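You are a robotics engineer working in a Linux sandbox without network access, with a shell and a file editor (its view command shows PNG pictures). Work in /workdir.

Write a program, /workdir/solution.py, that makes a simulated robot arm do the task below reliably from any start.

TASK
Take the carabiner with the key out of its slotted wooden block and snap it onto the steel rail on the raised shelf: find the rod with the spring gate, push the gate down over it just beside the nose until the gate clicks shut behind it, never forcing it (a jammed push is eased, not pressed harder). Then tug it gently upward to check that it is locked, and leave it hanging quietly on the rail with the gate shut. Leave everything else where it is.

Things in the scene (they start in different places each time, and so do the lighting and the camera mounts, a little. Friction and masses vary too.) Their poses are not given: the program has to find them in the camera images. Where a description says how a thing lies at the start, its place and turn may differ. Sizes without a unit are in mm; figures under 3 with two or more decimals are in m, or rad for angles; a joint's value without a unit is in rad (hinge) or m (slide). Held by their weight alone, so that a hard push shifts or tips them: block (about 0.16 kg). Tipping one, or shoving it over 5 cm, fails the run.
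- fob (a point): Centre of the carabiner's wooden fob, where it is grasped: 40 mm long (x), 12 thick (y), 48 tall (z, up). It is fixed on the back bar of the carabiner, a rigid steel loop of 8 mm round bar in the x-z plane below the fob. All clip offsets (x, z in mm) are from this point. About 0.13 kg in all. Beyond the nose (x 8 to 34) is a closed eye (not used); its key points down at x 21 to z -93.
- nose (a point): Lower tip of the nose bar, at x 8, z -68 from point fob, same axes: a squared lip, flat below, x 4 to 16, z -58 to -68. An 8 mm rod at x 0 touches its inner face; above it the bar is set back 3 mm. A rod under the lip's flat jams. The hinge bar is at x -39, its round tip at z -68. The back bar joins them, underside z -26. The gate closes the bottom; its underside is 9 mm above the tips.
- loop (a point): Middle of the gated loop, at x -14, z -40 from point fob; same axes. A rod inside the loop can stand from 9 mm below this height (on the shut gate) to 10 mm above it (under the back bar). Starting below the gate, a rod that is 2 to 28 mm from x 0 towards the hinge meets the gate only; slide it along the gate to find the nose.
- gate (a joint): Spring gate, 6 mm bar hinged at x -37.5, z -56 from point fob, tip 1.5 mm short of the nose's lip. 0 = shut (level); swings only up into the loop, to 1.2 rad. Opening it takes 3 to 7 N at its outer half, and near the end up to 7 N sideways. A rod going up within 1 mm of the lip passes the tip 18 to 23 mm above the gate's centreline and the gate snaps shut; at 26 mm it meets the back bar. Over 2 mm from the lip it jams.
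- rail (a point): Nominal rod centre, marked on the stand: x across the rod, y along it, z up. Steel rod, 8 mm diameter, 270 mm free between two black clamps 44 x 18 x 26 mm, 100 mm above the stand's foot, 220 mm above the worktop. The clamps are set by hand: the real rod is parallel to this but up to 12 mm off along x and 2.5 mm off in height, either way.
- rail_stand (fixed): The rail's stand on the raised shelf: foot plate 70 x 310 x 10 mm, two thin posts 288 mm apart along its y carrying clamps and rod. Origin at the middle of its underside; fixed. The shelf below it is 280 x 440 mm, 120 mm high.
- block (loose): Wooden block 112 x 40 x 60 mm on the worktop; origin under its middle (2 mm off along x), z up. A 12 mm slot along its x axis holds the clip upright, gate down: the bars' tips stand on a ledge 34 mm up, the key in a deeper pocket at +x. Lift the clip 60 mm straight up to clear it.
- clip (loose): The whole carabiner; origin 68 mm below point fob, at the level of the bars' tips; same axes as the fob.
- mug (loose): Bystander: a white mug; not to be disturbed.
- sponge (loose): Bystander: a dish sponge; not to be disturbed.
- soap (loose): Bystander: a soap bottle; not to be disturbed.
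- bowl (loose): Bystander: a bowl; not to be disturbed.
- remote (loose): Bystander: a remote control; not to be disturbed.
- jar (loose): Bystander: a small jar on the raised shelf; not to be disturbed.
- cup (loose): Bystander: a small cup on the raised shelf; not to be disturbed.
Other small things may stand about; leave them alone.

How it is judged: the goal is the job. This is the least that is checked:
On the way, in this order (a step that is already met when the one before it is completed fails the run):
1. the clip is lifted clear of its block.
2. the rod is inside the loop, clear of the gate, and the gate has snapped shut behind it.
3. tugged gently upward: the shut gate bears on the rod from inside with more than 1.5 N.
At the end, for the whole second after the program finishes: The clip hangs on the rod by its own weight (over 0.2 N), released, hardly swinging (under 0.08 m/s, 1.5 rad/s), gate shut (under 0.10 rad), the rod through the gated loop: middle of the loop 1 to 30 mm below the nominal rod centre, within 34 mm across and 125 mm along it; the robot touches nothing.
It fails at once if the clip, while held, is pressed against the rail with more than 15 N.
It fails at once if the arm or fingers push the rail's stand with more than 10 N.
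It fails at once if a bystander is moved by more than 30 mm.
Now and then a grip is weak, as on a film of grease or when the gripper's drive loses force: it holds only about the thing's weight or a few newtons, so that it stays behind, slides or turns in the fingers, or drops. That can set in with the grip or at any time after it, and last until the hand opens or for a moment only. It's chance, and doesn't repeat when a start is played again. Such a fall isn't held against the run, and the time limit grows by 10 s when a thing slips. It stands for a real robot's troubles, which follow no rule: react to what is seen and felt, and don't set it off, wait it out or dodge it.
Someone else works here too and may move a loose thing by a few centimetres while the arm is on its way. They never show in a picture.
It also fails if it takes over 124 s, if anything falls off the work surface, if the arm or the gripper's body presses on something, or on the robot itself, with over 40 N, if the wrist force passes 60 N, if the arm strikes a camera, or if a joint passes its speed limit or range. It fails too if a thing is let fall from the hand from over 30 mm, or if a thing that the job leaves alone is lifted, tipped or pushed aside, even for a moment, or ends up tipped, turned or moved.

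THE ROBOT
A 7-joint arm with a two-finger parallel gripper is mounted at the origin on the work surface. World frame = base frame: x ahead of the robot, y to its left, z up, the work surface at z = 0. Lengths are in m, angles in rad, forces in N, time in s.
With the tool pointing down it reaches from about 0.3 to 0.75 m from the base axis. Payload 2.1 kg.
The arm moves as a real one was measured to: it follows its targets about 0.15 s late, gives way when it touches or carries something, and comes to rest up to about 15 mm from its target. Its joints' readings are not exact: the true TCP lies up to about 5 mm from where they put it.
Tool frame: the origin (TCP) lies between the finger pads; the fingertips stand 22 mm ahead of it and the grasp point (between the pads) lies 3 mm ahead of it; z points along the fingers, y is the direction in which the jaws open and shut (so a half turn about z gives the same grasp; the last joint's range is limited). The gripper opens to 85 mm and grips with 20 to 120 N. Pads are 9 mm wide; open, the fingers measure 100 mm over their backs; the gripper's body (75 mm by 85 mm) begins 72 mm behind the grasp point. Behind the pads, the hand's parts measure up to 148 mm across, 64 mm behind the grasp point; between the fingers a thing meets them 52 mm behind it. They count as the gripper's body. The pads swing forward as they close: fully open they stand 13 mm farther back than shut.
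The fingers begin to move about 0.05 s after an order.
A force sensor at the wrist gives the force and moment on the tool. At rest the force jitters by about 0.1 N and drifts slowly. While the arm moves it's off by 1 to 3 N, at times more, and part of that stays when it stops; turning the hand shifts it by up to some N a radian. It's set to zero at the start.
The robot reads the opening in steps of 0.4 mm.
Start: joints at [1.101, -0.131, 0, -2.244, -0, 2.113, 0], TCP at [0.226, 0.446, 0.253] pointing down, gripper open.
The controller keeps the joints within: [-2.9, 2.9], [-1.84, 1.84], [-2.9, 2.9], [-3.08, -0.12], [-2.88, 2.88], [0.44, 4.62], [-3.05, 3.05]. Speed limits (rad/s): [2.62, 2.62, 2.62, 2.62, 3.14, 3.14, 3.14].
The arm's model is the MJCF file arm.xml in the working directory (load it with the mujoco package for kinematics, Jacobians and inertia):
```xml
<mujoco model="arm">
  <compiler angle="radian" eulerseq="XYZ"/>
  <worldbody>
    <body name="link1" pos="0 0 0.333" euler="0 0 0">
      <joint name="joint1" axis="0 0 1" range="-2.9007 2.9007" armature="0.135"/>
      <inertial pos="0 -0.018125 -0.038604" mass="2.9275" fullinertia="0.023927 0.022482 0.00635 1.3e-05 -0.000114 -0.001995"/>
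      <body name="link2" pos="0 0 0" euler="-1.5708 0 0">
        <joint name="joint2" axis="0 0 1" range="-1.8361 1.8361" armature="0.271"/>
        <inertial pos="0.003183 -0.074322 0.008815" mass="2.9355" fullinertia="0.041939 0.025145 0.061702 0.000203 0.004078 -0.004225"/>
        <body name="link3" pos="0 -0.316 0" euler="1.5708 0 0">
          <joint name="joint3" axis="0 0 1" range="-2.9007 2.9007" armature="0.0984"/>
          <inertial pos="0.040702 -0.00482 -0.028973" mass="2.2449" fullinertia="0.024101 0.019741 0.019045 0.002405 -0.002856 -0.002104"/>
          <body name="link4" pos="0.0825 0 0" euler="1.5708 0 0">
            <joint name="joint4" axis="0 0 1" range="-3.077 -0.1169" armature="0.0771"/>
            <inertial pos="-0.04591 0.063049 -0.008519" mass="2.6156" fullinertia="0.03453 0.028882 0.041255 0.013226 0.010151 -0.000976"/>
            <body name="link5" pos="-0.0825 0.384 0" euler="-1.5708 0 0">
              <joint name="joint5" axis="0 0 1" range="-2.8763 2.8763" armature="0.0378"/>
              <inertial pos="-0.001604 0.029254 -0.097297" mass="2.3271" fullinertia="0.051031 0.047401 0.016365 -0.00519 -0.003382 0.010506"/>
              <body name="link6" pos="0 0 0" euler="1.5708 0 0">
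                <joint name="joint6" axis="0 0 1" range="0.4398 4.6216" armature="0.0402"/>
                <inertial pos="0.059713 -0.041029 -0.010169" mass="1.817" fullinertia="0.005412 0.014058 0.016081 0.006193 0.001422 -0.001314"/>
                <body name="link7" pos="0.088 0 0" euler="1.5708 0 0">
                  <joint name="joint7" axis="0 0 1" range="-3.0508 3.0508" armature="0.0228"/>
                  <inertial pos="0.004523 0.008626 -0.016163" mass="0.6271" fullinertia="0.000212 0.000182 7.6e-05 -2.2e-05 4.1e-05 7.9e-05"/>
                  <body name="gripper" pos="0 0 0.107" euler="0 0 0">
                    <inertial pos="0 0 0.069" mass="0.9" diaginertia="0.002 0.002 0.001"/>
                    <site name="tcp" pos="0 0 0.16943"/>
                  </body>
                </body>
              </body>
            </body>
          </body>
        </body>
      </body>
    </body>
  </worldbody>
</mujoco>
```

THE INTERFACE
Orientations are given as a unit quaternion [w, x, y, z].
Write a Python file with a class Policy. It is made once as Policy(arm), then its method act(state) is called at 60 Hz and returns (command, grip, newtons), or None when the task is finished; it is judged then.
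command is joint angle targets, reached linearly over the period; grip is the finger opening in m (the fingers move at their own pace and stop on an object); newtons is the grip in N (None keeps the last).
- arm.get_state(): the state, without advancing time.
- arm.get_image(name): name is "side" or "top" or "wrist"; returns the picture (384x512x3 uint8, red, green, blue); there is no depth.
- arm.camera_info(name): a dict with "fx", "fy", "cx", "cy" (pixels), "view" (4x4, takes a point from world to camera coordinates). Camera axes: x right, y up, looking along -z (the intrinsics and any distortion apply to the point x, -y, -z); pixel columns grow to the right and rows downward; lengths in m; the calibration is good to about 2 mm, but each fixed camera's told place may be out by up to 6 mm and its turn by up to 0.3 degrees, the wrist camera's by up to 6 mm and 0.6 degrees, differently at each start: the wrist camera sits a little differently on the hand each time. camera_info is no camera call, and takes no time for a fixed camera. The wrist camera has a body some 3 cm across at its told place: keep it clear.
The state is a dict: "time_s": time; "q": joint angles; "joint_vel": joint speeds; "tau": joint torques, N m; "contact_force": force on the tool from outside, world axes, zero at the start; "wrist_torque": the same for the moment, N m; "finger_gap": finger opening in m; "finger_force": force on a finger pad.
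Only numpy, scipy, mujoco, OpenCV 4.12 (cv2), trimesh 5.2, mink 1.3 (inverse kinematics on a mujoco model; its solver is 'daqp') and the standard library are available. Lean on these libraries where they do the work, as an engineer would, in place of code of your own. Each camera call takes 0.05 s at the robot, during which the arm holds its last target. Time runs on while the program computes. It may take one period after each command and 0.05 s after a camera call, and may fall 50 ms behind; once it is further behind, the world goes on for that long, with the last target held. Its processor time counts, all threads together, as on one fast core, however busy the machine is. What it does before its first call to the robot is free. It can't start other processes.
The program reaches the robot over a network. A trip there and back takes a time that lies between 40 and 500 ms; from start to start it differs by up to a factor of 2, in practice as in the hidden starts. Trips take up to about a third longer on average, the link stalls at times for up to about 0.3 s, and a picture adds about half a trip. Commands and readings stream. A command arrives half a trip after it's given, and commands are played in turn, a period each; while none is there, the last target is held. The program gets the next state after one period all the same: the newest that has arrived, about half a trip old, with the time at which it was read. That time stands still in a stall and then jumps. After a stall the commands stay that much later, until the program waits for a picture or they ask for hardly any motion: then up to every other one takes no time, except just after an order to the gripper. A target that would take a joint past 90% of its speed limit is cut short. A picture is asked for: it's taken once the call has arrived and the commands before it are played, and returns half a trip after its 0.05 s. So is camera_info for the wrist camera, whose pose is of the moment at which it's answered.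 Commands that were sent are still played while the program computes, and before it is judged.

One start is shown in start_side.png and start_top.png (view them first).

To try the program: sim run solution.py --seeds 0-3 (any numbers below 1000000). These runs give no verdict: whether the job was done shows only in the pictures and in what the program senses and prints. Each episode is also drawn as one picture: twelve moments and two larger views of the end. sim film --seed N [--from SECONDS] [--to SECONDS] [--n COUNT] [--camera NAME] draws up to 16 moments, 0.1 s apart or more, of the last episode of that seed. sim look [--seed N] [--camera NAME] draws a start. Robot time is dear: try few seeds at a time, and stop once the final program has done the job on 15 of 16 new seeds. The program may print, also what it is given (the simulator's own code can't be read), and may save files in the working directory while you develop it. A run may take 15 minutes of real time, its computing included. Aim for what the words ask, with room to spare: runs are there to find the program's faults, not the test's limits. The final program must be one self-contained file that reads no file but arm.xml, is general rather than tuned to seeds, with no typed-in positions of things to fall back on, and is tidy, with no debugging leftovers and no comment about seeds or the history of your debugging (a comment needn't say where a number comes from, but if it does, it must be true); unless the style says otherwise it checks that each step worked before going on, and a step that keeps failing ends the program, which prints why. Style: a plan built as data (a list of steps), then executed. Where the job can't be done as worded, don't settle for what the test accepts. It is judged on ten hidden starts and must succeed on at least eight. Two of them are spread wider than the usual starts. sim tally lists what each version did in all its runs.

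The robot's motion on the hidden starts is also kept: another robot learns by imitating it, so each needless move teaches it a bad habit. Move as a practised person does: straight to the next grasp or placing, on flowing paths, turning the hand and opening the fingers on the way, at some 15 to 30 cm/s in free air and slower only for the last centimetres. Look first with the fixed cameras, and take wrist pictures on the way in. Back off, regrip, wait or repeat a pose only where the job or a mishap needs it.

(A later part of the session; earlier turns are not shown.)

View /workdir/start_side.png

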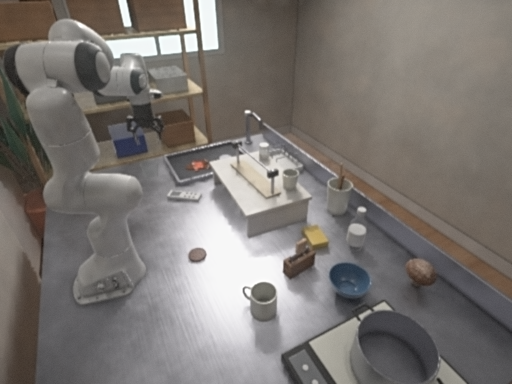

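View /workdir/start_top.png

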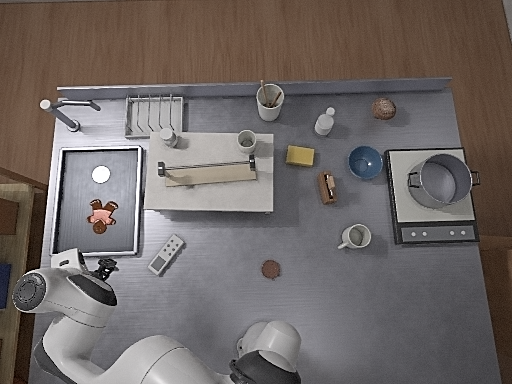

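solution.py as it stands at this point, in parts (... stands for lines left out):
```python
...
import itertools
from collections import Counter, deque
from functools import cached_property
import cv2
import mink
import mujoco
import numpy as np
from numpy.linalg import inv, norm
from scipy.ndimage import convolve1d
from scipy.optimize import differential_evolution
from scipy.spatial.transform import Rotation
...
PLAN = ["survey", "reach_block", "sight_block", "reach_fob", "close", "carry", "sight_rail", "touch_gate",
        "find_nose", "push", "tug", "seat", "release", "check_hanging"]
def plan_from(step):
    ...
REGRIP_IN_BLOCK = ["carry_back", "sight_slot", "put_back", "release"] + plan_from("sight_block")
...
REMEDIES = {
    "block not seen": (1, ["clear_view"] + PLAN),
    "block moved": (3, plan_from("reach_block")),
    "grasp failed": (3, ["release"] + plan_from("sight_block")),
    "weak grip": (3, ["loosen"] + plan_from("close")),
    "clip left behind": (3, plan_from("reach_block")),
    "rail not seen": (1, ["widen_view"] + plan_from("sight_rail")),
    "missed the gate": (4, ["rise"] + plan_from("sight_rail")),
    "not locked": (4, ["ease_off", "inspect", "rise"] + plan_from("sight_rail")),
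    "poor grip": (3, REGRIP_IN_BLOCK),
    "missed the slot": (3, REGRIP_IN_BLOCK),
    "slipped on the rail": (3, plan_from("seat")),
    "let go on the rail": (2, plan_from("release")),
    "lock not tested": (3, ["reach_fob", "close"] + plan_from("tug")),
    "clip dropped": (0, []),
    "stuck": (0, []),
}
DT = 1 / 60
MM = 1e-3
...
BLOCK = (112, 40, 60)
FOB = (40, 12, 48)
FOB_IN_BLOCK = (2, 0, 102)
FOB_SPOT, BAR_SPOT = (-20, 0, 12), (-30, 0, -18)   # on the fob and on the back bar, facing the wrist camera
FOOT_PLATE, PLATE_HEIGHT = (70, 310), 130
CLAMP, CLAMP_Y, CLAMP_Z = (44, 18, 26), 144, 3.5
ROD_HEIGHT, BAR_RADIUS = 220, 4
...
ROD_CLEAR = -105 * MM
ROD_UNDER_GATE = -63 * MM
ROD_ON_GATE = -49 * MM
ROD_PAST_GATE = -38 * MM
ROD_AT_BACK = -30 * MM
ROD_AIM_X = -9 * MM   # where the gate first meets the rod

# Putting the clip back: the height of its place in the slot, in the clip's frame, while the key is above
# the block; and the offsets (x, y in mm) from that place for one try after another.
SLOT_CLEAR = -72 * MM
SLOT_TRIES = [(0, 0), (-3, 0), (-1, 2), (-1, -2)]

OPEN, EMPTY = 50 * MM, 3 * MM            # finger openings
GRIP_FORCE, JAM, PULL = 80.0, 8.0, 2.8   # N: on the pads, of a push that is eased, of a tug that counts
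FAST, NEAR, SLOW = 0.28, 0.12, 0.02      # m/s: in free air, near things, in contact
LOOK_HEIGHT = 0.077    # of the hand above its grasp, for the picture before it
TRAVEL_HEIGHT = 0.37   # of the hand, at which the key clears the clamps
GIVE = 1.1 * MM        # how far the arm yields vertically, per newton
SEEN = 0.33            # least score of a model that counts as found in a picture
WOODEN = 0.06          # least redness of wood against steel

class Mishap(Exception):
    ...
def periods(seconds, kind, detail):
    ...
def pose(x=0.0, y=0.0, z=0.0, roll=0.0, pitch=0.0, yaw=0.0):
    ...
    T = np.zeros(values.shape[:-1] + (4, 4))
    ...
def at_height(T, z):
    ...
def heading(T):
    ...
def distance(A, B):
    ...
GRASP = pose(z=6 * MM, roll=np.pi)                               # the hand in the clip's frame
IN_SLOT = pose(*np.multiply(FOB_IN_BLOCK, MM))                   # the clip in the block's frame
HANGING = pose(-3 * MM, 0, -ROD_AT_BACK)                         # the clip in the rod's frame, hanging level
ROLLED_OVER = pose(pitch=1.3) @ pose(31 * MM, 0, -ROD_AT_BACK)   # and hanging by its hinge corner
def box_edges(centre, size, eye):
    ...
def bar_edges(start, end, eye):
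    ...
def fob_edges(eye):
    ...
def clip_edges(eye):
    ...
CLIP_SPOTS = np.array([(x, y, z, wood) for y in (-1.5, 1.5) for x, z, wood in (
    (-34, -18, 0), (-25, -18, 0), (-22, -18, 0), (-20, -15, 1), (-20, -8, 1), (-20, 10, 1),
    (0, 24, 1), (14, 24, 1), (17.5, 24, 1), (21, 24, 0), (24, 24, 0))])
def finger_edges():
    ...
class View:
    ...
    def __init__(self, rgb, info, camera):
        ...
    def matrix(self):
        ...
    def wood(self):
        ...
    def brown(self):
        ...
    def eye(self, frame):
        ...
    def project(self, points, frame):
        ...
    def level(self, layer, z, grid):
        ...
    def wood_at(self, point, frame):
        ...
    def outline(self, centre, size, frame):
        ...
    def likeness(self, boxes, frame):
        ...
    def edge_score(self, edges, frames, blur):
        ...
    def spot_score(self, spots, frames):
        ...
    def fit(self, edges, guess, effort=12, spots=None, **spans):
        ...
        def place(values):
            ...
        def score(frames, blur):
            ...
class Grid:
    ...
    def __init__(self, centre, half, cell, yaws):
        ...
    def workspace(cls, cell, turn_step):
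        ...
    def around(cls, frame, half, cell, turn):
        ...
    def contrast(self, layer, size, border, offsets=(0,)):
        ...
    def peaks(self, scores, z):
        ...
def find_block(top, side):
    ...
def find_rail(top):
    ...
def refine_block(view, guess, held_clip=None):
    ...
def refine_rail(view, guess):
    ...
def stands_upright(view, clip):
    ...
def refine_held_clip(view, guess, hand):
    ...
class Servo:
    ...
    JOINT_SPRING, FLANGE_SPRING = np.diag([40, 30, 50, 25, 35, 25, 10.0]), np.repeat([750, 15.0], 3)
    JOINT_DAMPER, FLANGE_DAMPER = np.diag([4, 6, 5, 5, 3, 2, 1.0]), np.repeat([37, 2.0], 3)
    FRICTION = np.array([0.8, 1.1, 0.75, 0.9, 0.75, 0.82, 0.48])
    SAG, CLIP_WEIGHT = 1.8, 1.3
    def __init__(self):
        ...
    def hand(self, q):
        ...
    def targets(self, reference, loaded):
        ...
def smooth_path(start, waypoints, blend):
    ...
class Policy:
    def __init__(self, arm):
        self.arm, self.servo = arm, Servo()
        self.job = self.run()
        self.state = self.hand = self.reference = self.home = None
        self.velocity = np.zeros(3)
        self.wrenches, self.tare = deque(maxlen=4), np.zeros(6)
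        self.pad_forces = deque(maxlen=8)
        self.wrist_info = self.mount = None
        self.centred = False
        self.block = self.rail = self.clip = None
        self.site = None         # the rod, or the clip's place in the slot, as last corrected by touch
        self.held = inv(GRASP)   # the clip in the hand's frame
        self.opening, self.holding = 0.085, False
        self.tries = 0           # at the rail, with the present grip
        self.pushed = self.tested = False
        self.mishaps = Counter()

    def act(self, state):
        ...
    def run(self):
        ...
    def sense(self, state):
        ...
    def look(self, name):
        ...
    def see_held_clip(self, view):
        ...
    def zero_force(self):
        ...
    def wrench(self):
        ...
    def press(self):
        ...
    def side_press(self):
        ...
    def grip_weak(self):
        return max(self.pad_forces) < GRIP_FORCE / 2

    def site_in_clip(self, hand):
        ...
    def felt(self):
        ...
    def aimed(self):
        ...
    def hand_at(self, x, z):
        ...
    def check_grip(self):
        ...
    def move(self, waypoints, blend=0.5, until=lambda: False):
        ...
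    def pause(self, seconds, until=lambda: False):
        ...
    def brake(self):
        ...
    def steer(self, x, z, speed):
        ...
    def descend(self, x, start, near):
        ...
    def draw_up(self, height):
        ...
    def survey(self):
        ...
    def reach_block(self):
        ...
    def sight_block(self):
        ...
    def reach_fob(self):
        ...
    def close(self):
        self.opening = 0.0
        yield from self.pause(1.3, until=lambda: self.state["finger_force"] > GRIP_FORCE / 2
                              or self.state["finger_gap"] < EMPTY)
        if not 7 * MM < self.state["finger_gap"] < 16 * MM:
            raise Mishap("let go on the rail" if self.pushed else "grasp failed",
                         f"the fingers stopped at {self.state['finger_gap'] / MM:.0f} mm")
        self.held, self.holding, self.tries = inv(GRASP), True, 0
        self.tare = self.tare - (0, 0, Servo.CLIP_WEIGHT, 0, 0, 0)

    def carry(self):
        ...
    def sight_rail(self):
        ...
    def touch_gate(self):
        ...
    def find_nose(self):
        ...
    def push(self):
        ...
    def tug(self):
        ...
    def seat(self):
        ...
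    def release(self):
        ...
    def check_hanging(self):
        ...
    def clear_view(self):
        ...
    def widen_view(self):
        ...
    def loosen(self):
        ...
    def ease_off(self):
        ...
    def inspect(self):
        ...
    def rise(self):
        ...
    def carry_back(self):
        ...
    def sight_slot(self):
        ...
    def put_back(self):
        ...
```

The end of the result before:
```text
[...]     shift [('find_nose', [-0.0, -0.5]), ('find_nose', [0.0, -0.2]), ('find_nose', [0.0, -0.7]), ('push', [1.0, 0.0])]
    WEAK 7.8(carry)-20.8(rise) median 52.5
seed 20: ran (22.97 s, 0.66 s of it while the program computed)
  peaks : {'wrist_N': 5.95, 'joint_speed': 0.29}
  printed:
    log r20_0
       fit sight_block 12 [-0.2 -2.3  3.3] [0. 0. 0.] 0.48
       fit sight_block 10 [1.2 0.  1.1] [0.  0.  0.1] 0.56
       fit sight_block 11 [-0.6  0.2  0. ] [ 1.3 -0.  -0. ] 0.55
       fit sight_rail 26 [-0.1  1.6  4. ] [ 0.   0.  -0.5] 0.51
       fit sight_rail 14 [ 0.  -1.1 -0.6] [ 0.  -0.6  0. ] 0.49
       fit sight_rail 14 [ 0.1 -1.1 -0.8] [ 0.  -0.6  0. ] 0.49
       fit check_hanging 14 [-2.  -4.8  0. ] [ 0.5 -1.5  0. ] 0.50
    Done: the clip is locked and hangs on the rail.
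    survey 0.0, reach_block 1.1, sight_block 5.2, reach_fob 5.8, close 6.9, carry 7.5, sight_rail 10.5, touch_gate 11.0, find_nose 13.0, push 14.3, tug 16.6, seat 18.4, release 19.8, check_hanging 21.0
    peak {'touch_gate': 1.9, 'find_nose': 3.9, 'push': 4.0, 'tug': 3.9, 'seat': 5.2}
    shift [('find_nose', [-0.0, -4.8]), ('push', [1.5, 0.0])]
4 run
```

```bash
cd /workdir && cat dev/wrap_tail.py; cat dev/show.py; python dev/show.py r19_0 6.5 23
```

```text

# ---- development wrapper
import pickle, os
_LOG=[];_PICS=[];_FITS=[]
_fit=View.fit
def _f(self,edges,guess,*a,**k):
    r=_fit(self,edges,guess,*a,**k);d=inv(guess)@r[0]
    _FITS.append((len(_PICS)-1,np.array(edges),self.matrix@r[0],r[1]))
    if VERBOSE: print('   fit',_P.tag,len(edges),(d[:3,3]*1e3).round(1),np.degrees(Rotation.from_matrix(d[:3,:3]).as_rotvec()).round(1),'%.2f'%r[1])
    return r
View.fit=_f
VERBOSE=True
_Base=Policy
class Policy(_Base):
    def __init__(s,arm):
        global _P
        _Base.__init__(s,arm);_P=s;s.tag='';s.id=None;s.steps=[]
        gi=arm.get_image
        class A:
            get_state=staticmethod(arm.get_state);camera_info=staticmethod(arm.camera_info)
            def get_image(_,n): s.rgb=gi(n);return s.rgb
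        s.arm=A()
        for n in set(PLAN+[x for v in REMEDIES.values() for x in v[1]]):
            def w(n=n,f=getattr(s,n)):
                s.tag=n;s.steps.append('%s %.1f'%(n,s.state['time_s']));return f()
            setattr(s,n,w)
    def look(s,n):
        v=_Base.look(s,n)
        if s.id is None: s.id=int(s.rgb.sum())%100000;print('ID',s.id)
        _PICS.append((n,s.rgb,dict(s.wrist_info if n=='wrist' else s.arm.camera_info(n),view=inv(v.camera)),s.state,s.tag,len(_LOG),dict(hand=s.hand,held=s.held,rail=s.rail,block=s.block,clip=s.clip)));return v
    def save(s): pickle.dump((_LOG,_PICS,_FITS),open('/workdir/data/run_%d.pkl'%s.id,'wb'))
    def act(s,st):
        r=_Base.act(s,st)
        if r is not None and 'inject' in globals(): r=inject(s,r)
        if r is None:
            s.save()
            C=[l for l in _LOG if l['hold']];F=[(l['tag'],l['wr']) for l in C]
            print(', '.join(s.steps))
            print('peak',{t:round(max(float(norm(w[:3])) for u,w in F if u==t),1) for t in dict.fromkeys(u for u,_ in F) if t!='carry'})
            print('shift',[(b['tag'],((inv(a['rail'])@b['rail'])[[0,2],3]*1e3).round(1).tolist()) for a,b in zip(_LOG,_LOG[1:]) if b['tag'] in('find_nose','push') and distance(a['rail'],b['rail'])>0])
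            W=[l for l in C[8:] if l['finger_force']<60]
            if W: print('WEAK %.1f(%s)-%.1f(%s) median %.1f'%(W[0]['time_s'],W[0]['tag'],W[-1]['time_s'],W[-1]['tag'],np.median([l['finger_force'] for l in W])))
            return None
        _LOG.append(dict(st,ref=s.reference,hand=s.hand,tag=s.tag,wr=s.wrench,hold=s.holding,rail=s.site if s.site is not None else s.rail,rod=s.felt if s.site is not None else np.zeros(2),aim=s.aimed if s.site is not None else np.zeros(2),side=s.side_press if s.site is not None else 0,cmd=r[0]))
        return r
import pickle,sys,cv2,numpy as np
from scipy.spatial.transform import Rotation
from plot import plot
def overlay(pics,fits,i,k=1):
    im=cv2.resize(pics[i][1],None,fx=k,fy=k,interpolation=cv2.INTER_CUBIC)
    for j,E,P,s in fits:
        if j==i:
            for e in E:
                h=np.c_[e,[1,1]]@P.T;p=((h[:,:2]/h[:,2:]+.5)*k-.5)*16
                cv2.line(im,tuple(p[0].astype(int)),tuple(p[1].astype(int)),(0,255,255),1,cv2.LINE_AA,4)
    cv2.putText(im,pics[i][4]+' %.1f'%pics[i][3]['time_s'],(5,15),0,.5,(255,255,0));return im
def sheet(W,fn,n=4):
    W=W+[W[0]*0]*(-len(W)%n);cv2.imwrite(fn,np.vstack([np.hstack(W[i:i+n]) for i in range(0,len(W),n)])[...,::-1])
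if __name__=='__main__':
  if sys.argv[1]=='pics':
    W=[]
    for f in sys.argv[2:]:
        log,pics,fits=pickle.load(open(f'data/{f}.pkl','rb'));W+=[overlay(pics,fits,i) for i in range(2,len(pics))]
    sheet(W,'pics/w.png',3 if len(W)<13 else 4)
  else:
    log,pics,fits=pickle.load(open(f'data/{sys.argv[1]}.pkl','rb'))
    t0=float(sys.argv[2]);t1=float(sys.argv[3]) if len(sys.argv)>3 else 999;log=[l for l in log if t0<=l['time_s']<=t1]
    A=lambda n:np.array([l[n] for l in log]);t=A('time_s');R=log[-1]['rail'][:3,:3];P=A('hand')[:,:3,3]@R*1e3;Q=A('ref')[:,:3,3]@R*1e3
    plot([('%s meas(red) ref(green)'%n,t,np.c_[P[:,j],Q[:,j]]) for j,n in enumerate('xyz')]+[('rod x, aim',t,np.c_[A('rod')[:,0],A('aim')[:,0]].clip(-.03,.03)*1e3),('rod z, aim',t,np.c_[A('rod')[:,1],A('aim')[:,1]].clip(-.11,0)*1e3),('F xyz, side',t,np.c_[A('wr')[:,:3]@R,A('side')]),('gap, fingerforce',t,np.c_[A('finger_gap')*1e3,A('finger_force')])])
    sheet([overlay(pics,fits,i) for i in range(2,len(pics))],'pics/w.png',3)
```

View /workdir/pics/z.png

View /workdir/pics/w.png

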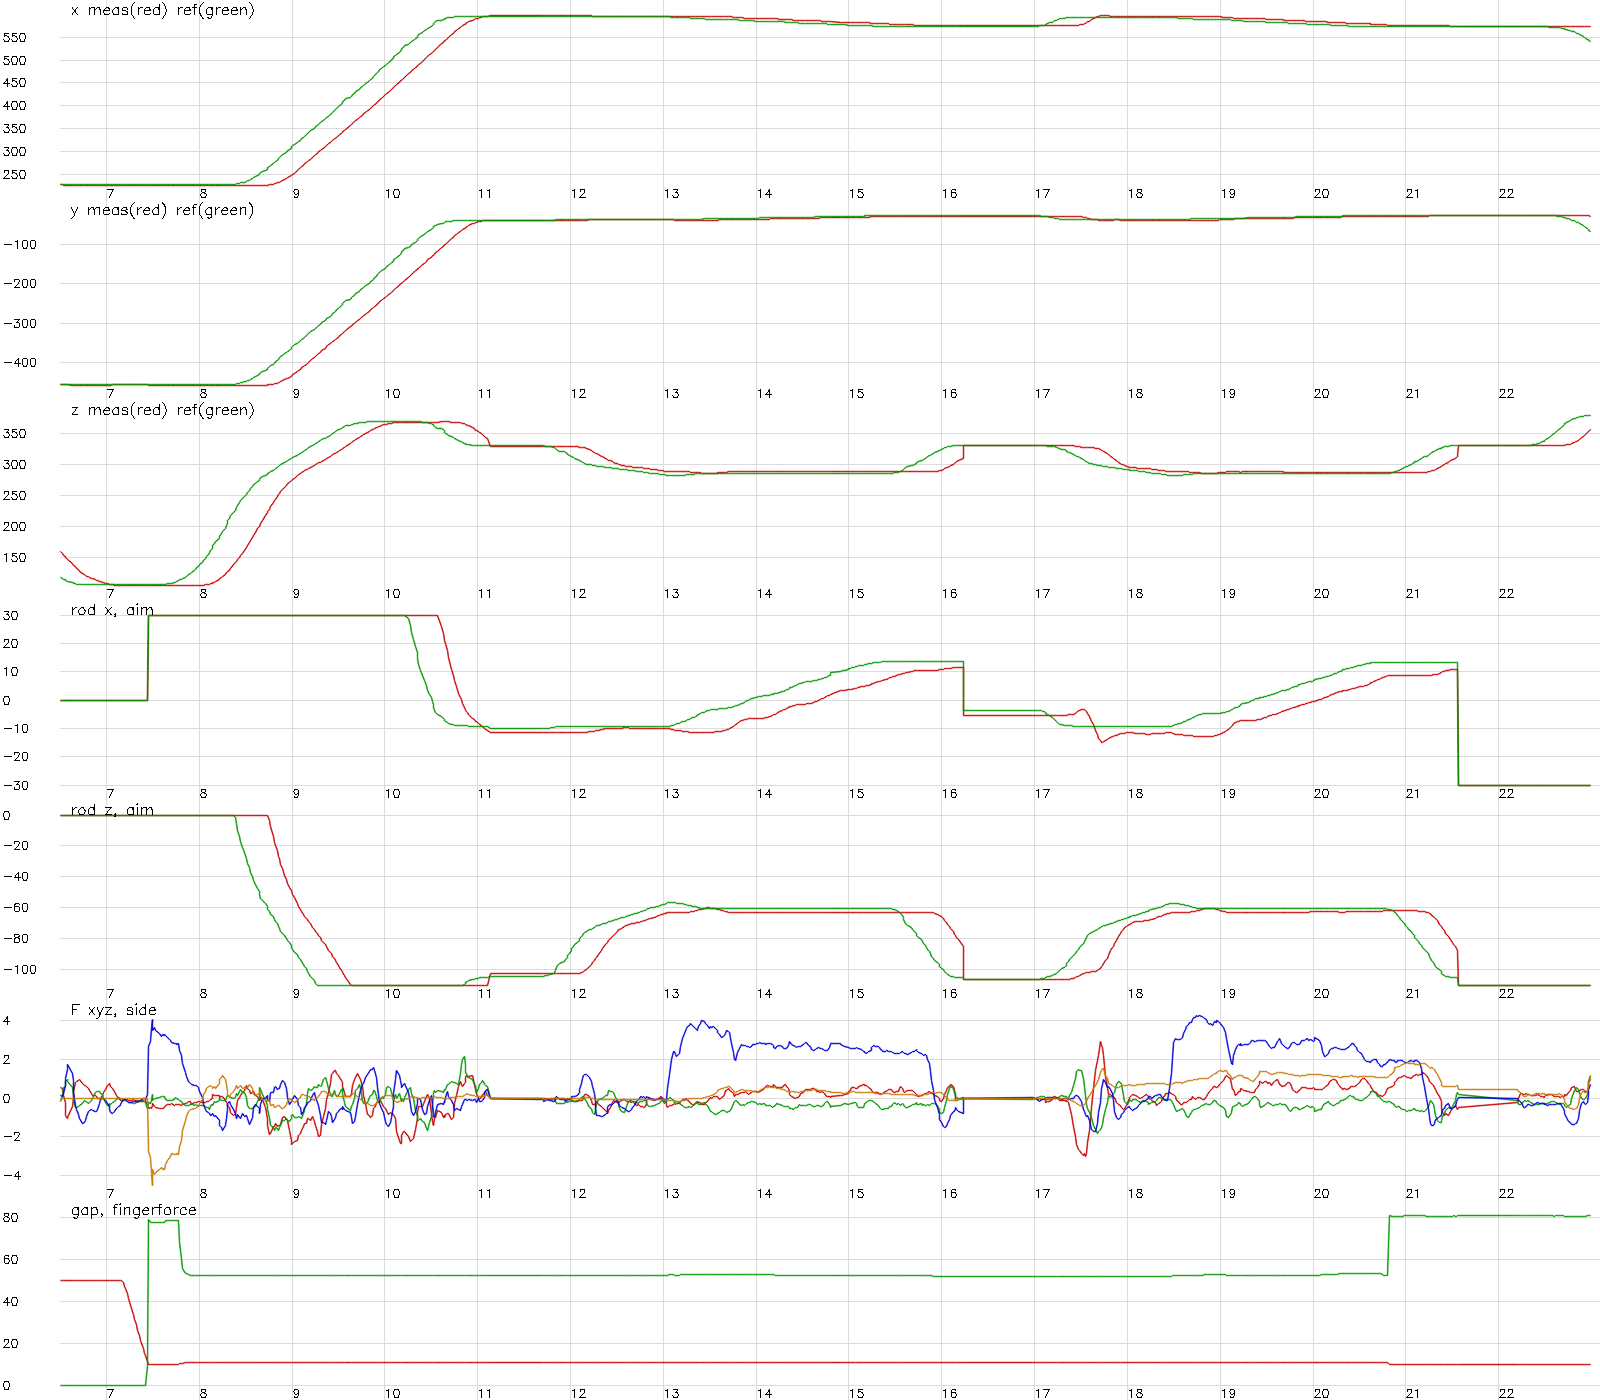

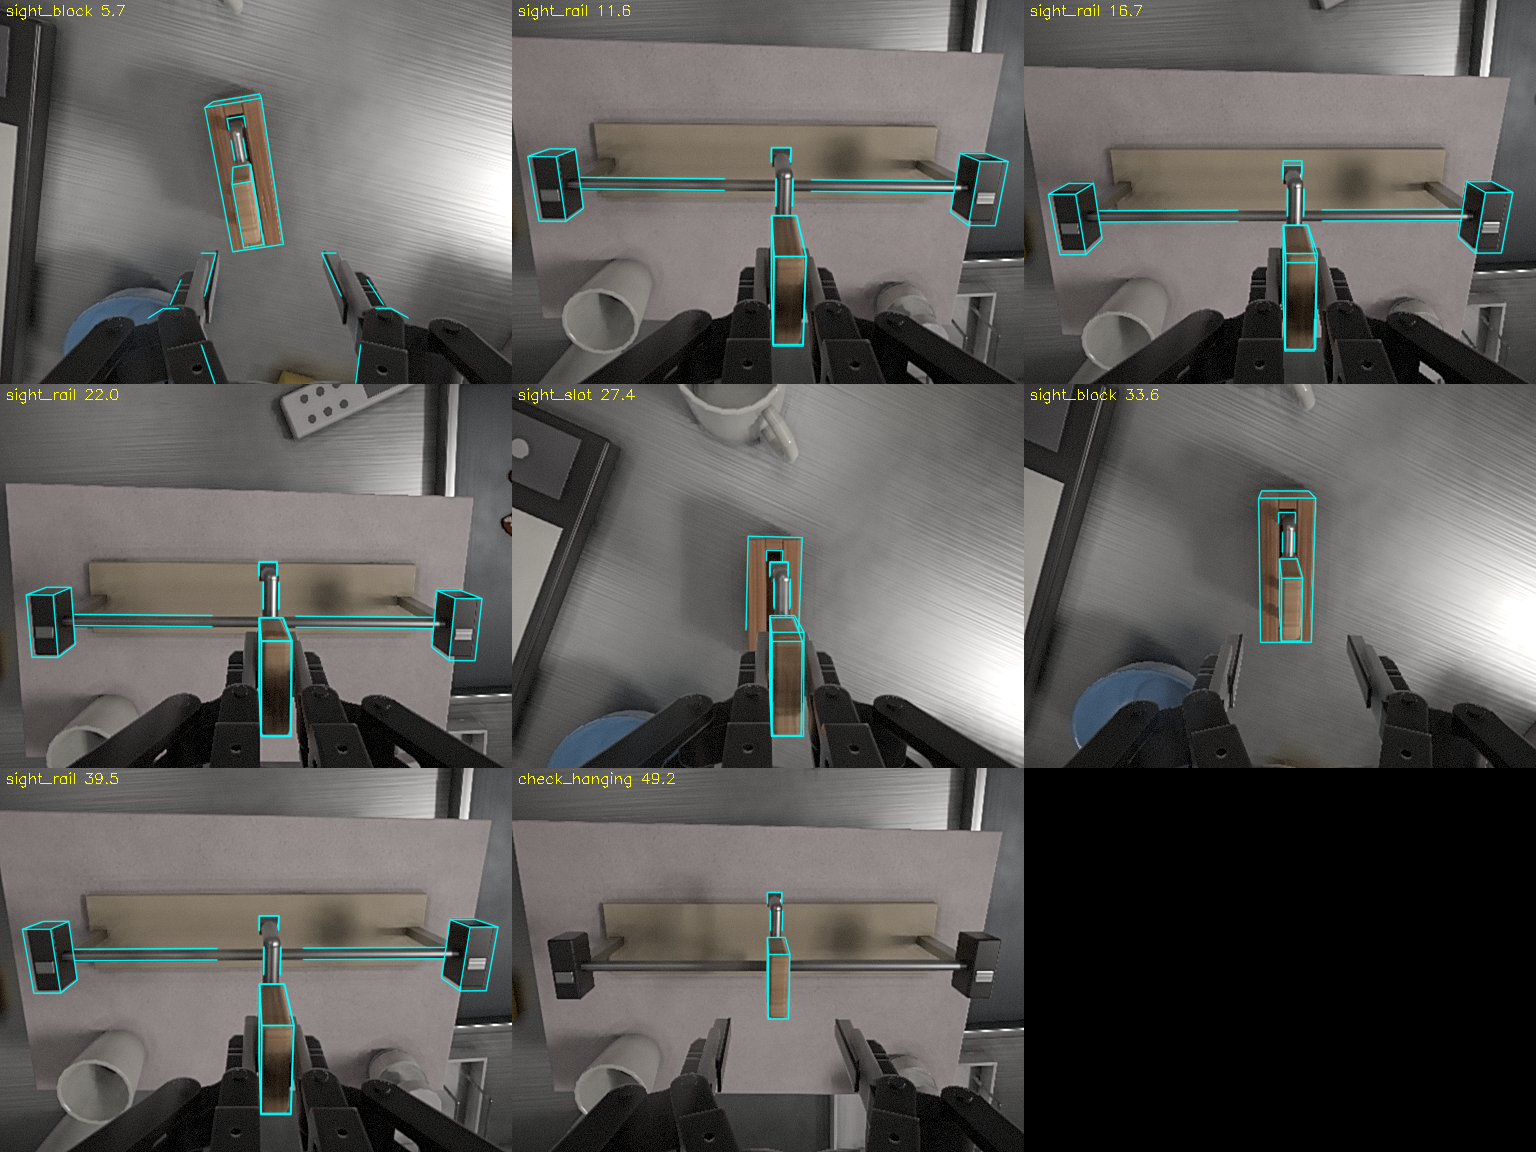

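```bash
cd /workdir && python - <<'P'
import pickle,glob,numpy as np
for f in sorted(glob.glob('data/r*_*.pkl')):
    if 'run_' in f: continue
    try: log,_,_=pickle.load(open(f,'rb'))
    except Exception as e: continue
    if 'hold' not in log[0]: continue
    h=np.array([l['hold'] for l in log]);F=np.array([l['finger_force'] for l in log]);t=np.array([l['time_s'] for l in log]);z=np.array([l['ref'][2,3] for l in log])
    for i in np.where(h[1:]&~h[:-1])[0]+1:
        j=i
        while j<len(h) and h[j]:j+=1
        w=np.where(F[i+3:j]<68)[0]
        print(f[5:-4],F[i-2:i+5].round(0),'min %.0f med %.0f'%(F[i+3:j].min() if j>i+3 else -1,np.median(F[i:j])), ('weak from +%d periods, lift %.0f mm, n=%d, F %s'%(w[0]+3,(z[i+3+w[0]]-z[i])*1e3,len(w),F[i+3+w[0]:i+3+w[0]+12:2].round(0)) if len(w) else ''))
P
```

```text
r10_0 [ 9.  9. 78. 78. 78. 78. 78.] min 78 med 78 
r10_1 [ 0.  0. 50. 78. 78. 78. 78.] min 2 med 2 weak from +296 periods, lift 179 mm, n=817, F [29.  5.  4.  4.  4.  4.]
r10_1 [ 0.  0. 10. 80. 78. 78. 78.] min 78 med 78 
r10_2 [ 0. 10. 78. 78. 78. 78. 78.] min 2 med 2 weak from +299 periods, lift 179 mm, n=891, F [50.  5.  3.  3.  3.  3.]
r10_2 [ 0. 11. 80. 78. 78. 78. 78.] min 78 med 78 
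r10_3 [ 0.  0. 51. 78. 78. 78. 78.] min 2 med 2 weak from +282 periods, lift 179 mm, n=650, F [50.  7.  3.  3.  3.  3.]
r10_3 [ 0.  9. 80. 78. 78. 78. 78.] min 78 med 78 
r11_0 [ 0. 10. 78. 78. 78. 78. 78.] min 1 med 78 weak from +434 periods, lift 173 mm, n=380, F [32.  3.  2.  2.  2.  2.]
r11_0 [ 0.  9. 79. 78. 78. 78. 78.] min 22 med 81 weak from +14 periods, lift 5 mm, n=94, F [42. 29. 26. 26. 25. 25.]
r12_0 [ 0.  4. 45. 78. 78. 78. 78.] min 1 med 78 weak from +449 periods, lift 165 mm, n=284, F [30.  4.  2.  2.  2.  2.]
r12_0 [ 0.  5. 45. 78. 78. 78. 78.] min 78 med 78 
r12_1 [ 0. 12. 78. 78. 78. 78. 78.] min 1 med 78 weak from +400 periods, lift 171 mm, n=328, F [52.  6.  2.  2.  2.  2.]
r12_1 [ 2.  8. 73. 73. 78. 78. 78.] min 78 med 78 
r13_0 [ 0.  9. 79. 78. 78. 78. 78.] min 2 med 2 weak from +249 periods, lift 191 mm, n=738, F [29.  4.  2.  2.  2.  2.]
r13_1 [ 0.  0. 47. 78. 78. 78. 78.] min 2 med 2 weak from +233 periods, lift 190 mm, n=806, F [52.  4.  2.  2.  2.  2.]
r13_1 [ 0.  0. 78. 78. 78. 78. 78.] min 78 med 78 
r14_0 [ 0.  0. 43. 78. 78. 78. 78.] min 17 med 20 weak from +14 periods, lift 2 mm, n=55, F [41. 20. 17. 20. 20. 20.]
r14_0 [ 0.  0. 46. 78. 78. 78. 78.] min 78 med 78 
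r15_0 [10. 10. 79. 78. 78. 78. 78.] min 0 med 78 weak from +80 periods, lift 192 mm, n=22, F [0. 0. 0. 0. 0. 0.]
r16_0 [ 0.  8. 68. 80. 78. 78. 79.] min 78 med 78 
r17_0 [ 0.  9. 46. 78. 78. 78. 78.] min 78 med 78 
r18_0 [ 0.  0. 46. 78. 78. 78. 78.] min 78 med 78 
r19_0 [ 0.  9. 80. 78. 78. 78. 78.] min 52 med 53 weak from +22 periods, lift 9 mm, n=705, F [61. 54. 53. 53. 53. 53.]
r19_0 [ 1. 10. 78. 78. 78. 78. 78.] min 78 med 78 
r20_0 [ 0.  8. 45. 78. 78. 78. 78.] min 78 med 78 
r2_0 [ 0.  0. 80. 78. 78. 78. 78.] min 78 med 78 
r2_1 [ 0.  1. 50. 78. 78. 78. 78.] min 2 med 4 weak from +15 periods, lift 2 mm, n=57, F [41. 13.  6.  4.  4.  4.]
r2_1 [ 0.  9. 80. 80. 78. 78. 78.] min 0 med 78 weak from +114 periods, lift 264 mm, n=6, F [50.  0.  8. 80. 78. 78.]
r3_0 [ 1. 11. 48. 78. 78. 78. 78.] min 78 med 78 
r3_1 [ 0.  0. 13. 77. 78. 78. 78.] min 0 med 0 weak from +17 periods, lift 4 mm, n=80, F [22.  0.  0.  0.  0.  0.]
r3_1 [ 0.  2. 11. 79. 78. 78. 78.] min 78 med 78 
r4_0 [ 0.  0. 51. 78. 78. 78. 78.] min 78 med 78 
r4_1 [ 0.  9. 80. 78. 78. 78. 78.] min 0 med 80 weak from +130 periods, lift 266 mm, n=9, F [ 9.  0.  0.  3. 63. 80.]
r4_1 [ 0. 10. 80. 78. 78. 78. 78.] min 78 med 78 
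r4_2 [ 0.  9. 80. 78. 78. 78. 78.] min 0 med 80 weak from +130 periods, lift 266 mm, n=9, F [50.  0.  0. 31. 64. 80.]
r4_2 [ 0. 10. 80. 80. 78. 78. 78.] min 78 med 78 
r5_0 [ 0.  2. 50. 78. 78. 78. 78.] min 78 med 78 
r5_1 [ 0.  1. 10. 80. 78. 78. 78.] min 24 med 26 weak from +311 periods, lift 180 mm, n=325, F [52. 28. 26. 26. 26. 26.]
r6_0 [ 0. 12. 47. 78. 78. 78. 78.] min 78 med 78 
r6_1 [ 0.  0. 12. 75. 78. 78. 78.] min 22 med 78 weak from +584 periods, lift 158 mm, n=120, F [32. 25. 25. 25. 25. 25.]
r7_0 [ 0.  0. 78. 78. 78. 78. 78.] min 78 med 78 
r7_1 [ 0.  0. 79. 78. 78. 78. 78.] min 8 med 34 weak from +344 periods, lift 177 mm, n=346, F [52. 11.  9.  9.  9.  9.]
r8_0 [ 0. 10. 80. 78. 78. 78. 78.] min 78 med 78 
r8_1 [ 0. 10. 80. 80. 78. 78. 78.] min 3 med 78 weak from +396 periods, lift 171 mm, n=245, F [50.  8.  4.  4.  4.  4.]
r9_0 [ 0.  0. 50. 78. 78. 78. 78.] min 78 med 78 
r9_1 [ 0.  0. 48. 78. 78. 78. 78.] min 1 med 78 weak from +512 periods, lift 161 mm, n=224, F [30.  6.  2.  2.  2.  2.]
r9_1 [ 0. 10. 77. 78. 78. 78. 78.] min 78 med 78
```

```bash
cd /workdir && python - <<'P'
s=open('solution.py').read()
def rep(a,b):
    global s
    assert s.count(a)==1,a
    s=s.replace(a,b)
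rep('''GRIP_FORCE, JAM, PULL = 80.0, 8.0, 2.8   # N: on the pads, of a push that is eased, of a tug that counts
''','''GRIP_FORCE, FIRM = 80.0, 72.0            # N on the pads: as ordered, and the least of a sound grip
JAM, PULL = 8.0, 2.8                     # N: of a push that is eased, of a tug that counts
''')
rep("max(self.pad_forces) < GRIP_FORCE / 2","max(self.pad_forces) < FIRM")
rep('''until=lambda: self.state["finger_force"] > GRIP_FORCE / 2
                              or self.state["finger_gap"] < EMPTY)''','''until=lambda: self.state["finger_force"] > FIRM or self.state["finger_gap"] < EMPTY)''')
rep("deque(maxlen=8)","deque(maxlen=5)")
open('solution.py','w').write(s)
P
awk 'length>120' solution.py; python -m pyflakes solution.py 2>&1 | head; sim run solution.py --seeds 100-103
```

```text
seed 100: ran (20.97 s, 0.53 s of it while the program computed)
  peaks (forces smoothed over 0.04 s; joint_speed as a share of its limit): {'wrist_N': 5.42, 'joint_speed': 0.29}
  printed:
    Done: the clip is locked and hangs on the rail.
seed 101: ran (21.37 s, 0.51 s of it while the program computed)
  peaks (forces smoothed over 0.04 s; joint_speed as a share of its limit): {'wrist_N': 5.63, 'joint_speed': 0.28}
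  printed:
    Done: the clip is locked and hangs on the rail.
seed 102: ran (23.43 s, 0.41 s of it while the program computed)
  peaks (forces smoothed over 0.04 s; joint_speed as a share of its limit): {'wrist_N': 5.32, 'joint_speed': 0.26}
  printed:
    Done: the clip is locked and hangs on the rail.
seed 103: ran (22.87 s, 0.39 s of it while the program computed)
  peaks (forces smoothed over 0.04 s; joint_speed as a share of its limit): {'wrist_N': 5.49, 'joint_speed': 0.28}
  printed:
    Done: the clip is locked and hangs on the rail.
seed 100 drawn, picture: /workdir/pics/film_64_100.png
seed 101 drawn, picture: /workdir/pics/film_64_101.png
seed 102 drawn, picture: /workdir/pics/film_64_102.png
seed 103 drawn, picture: /workdir/pics/film_64_103.png
4 run
```

View /workdir/pics/film_64_100.png

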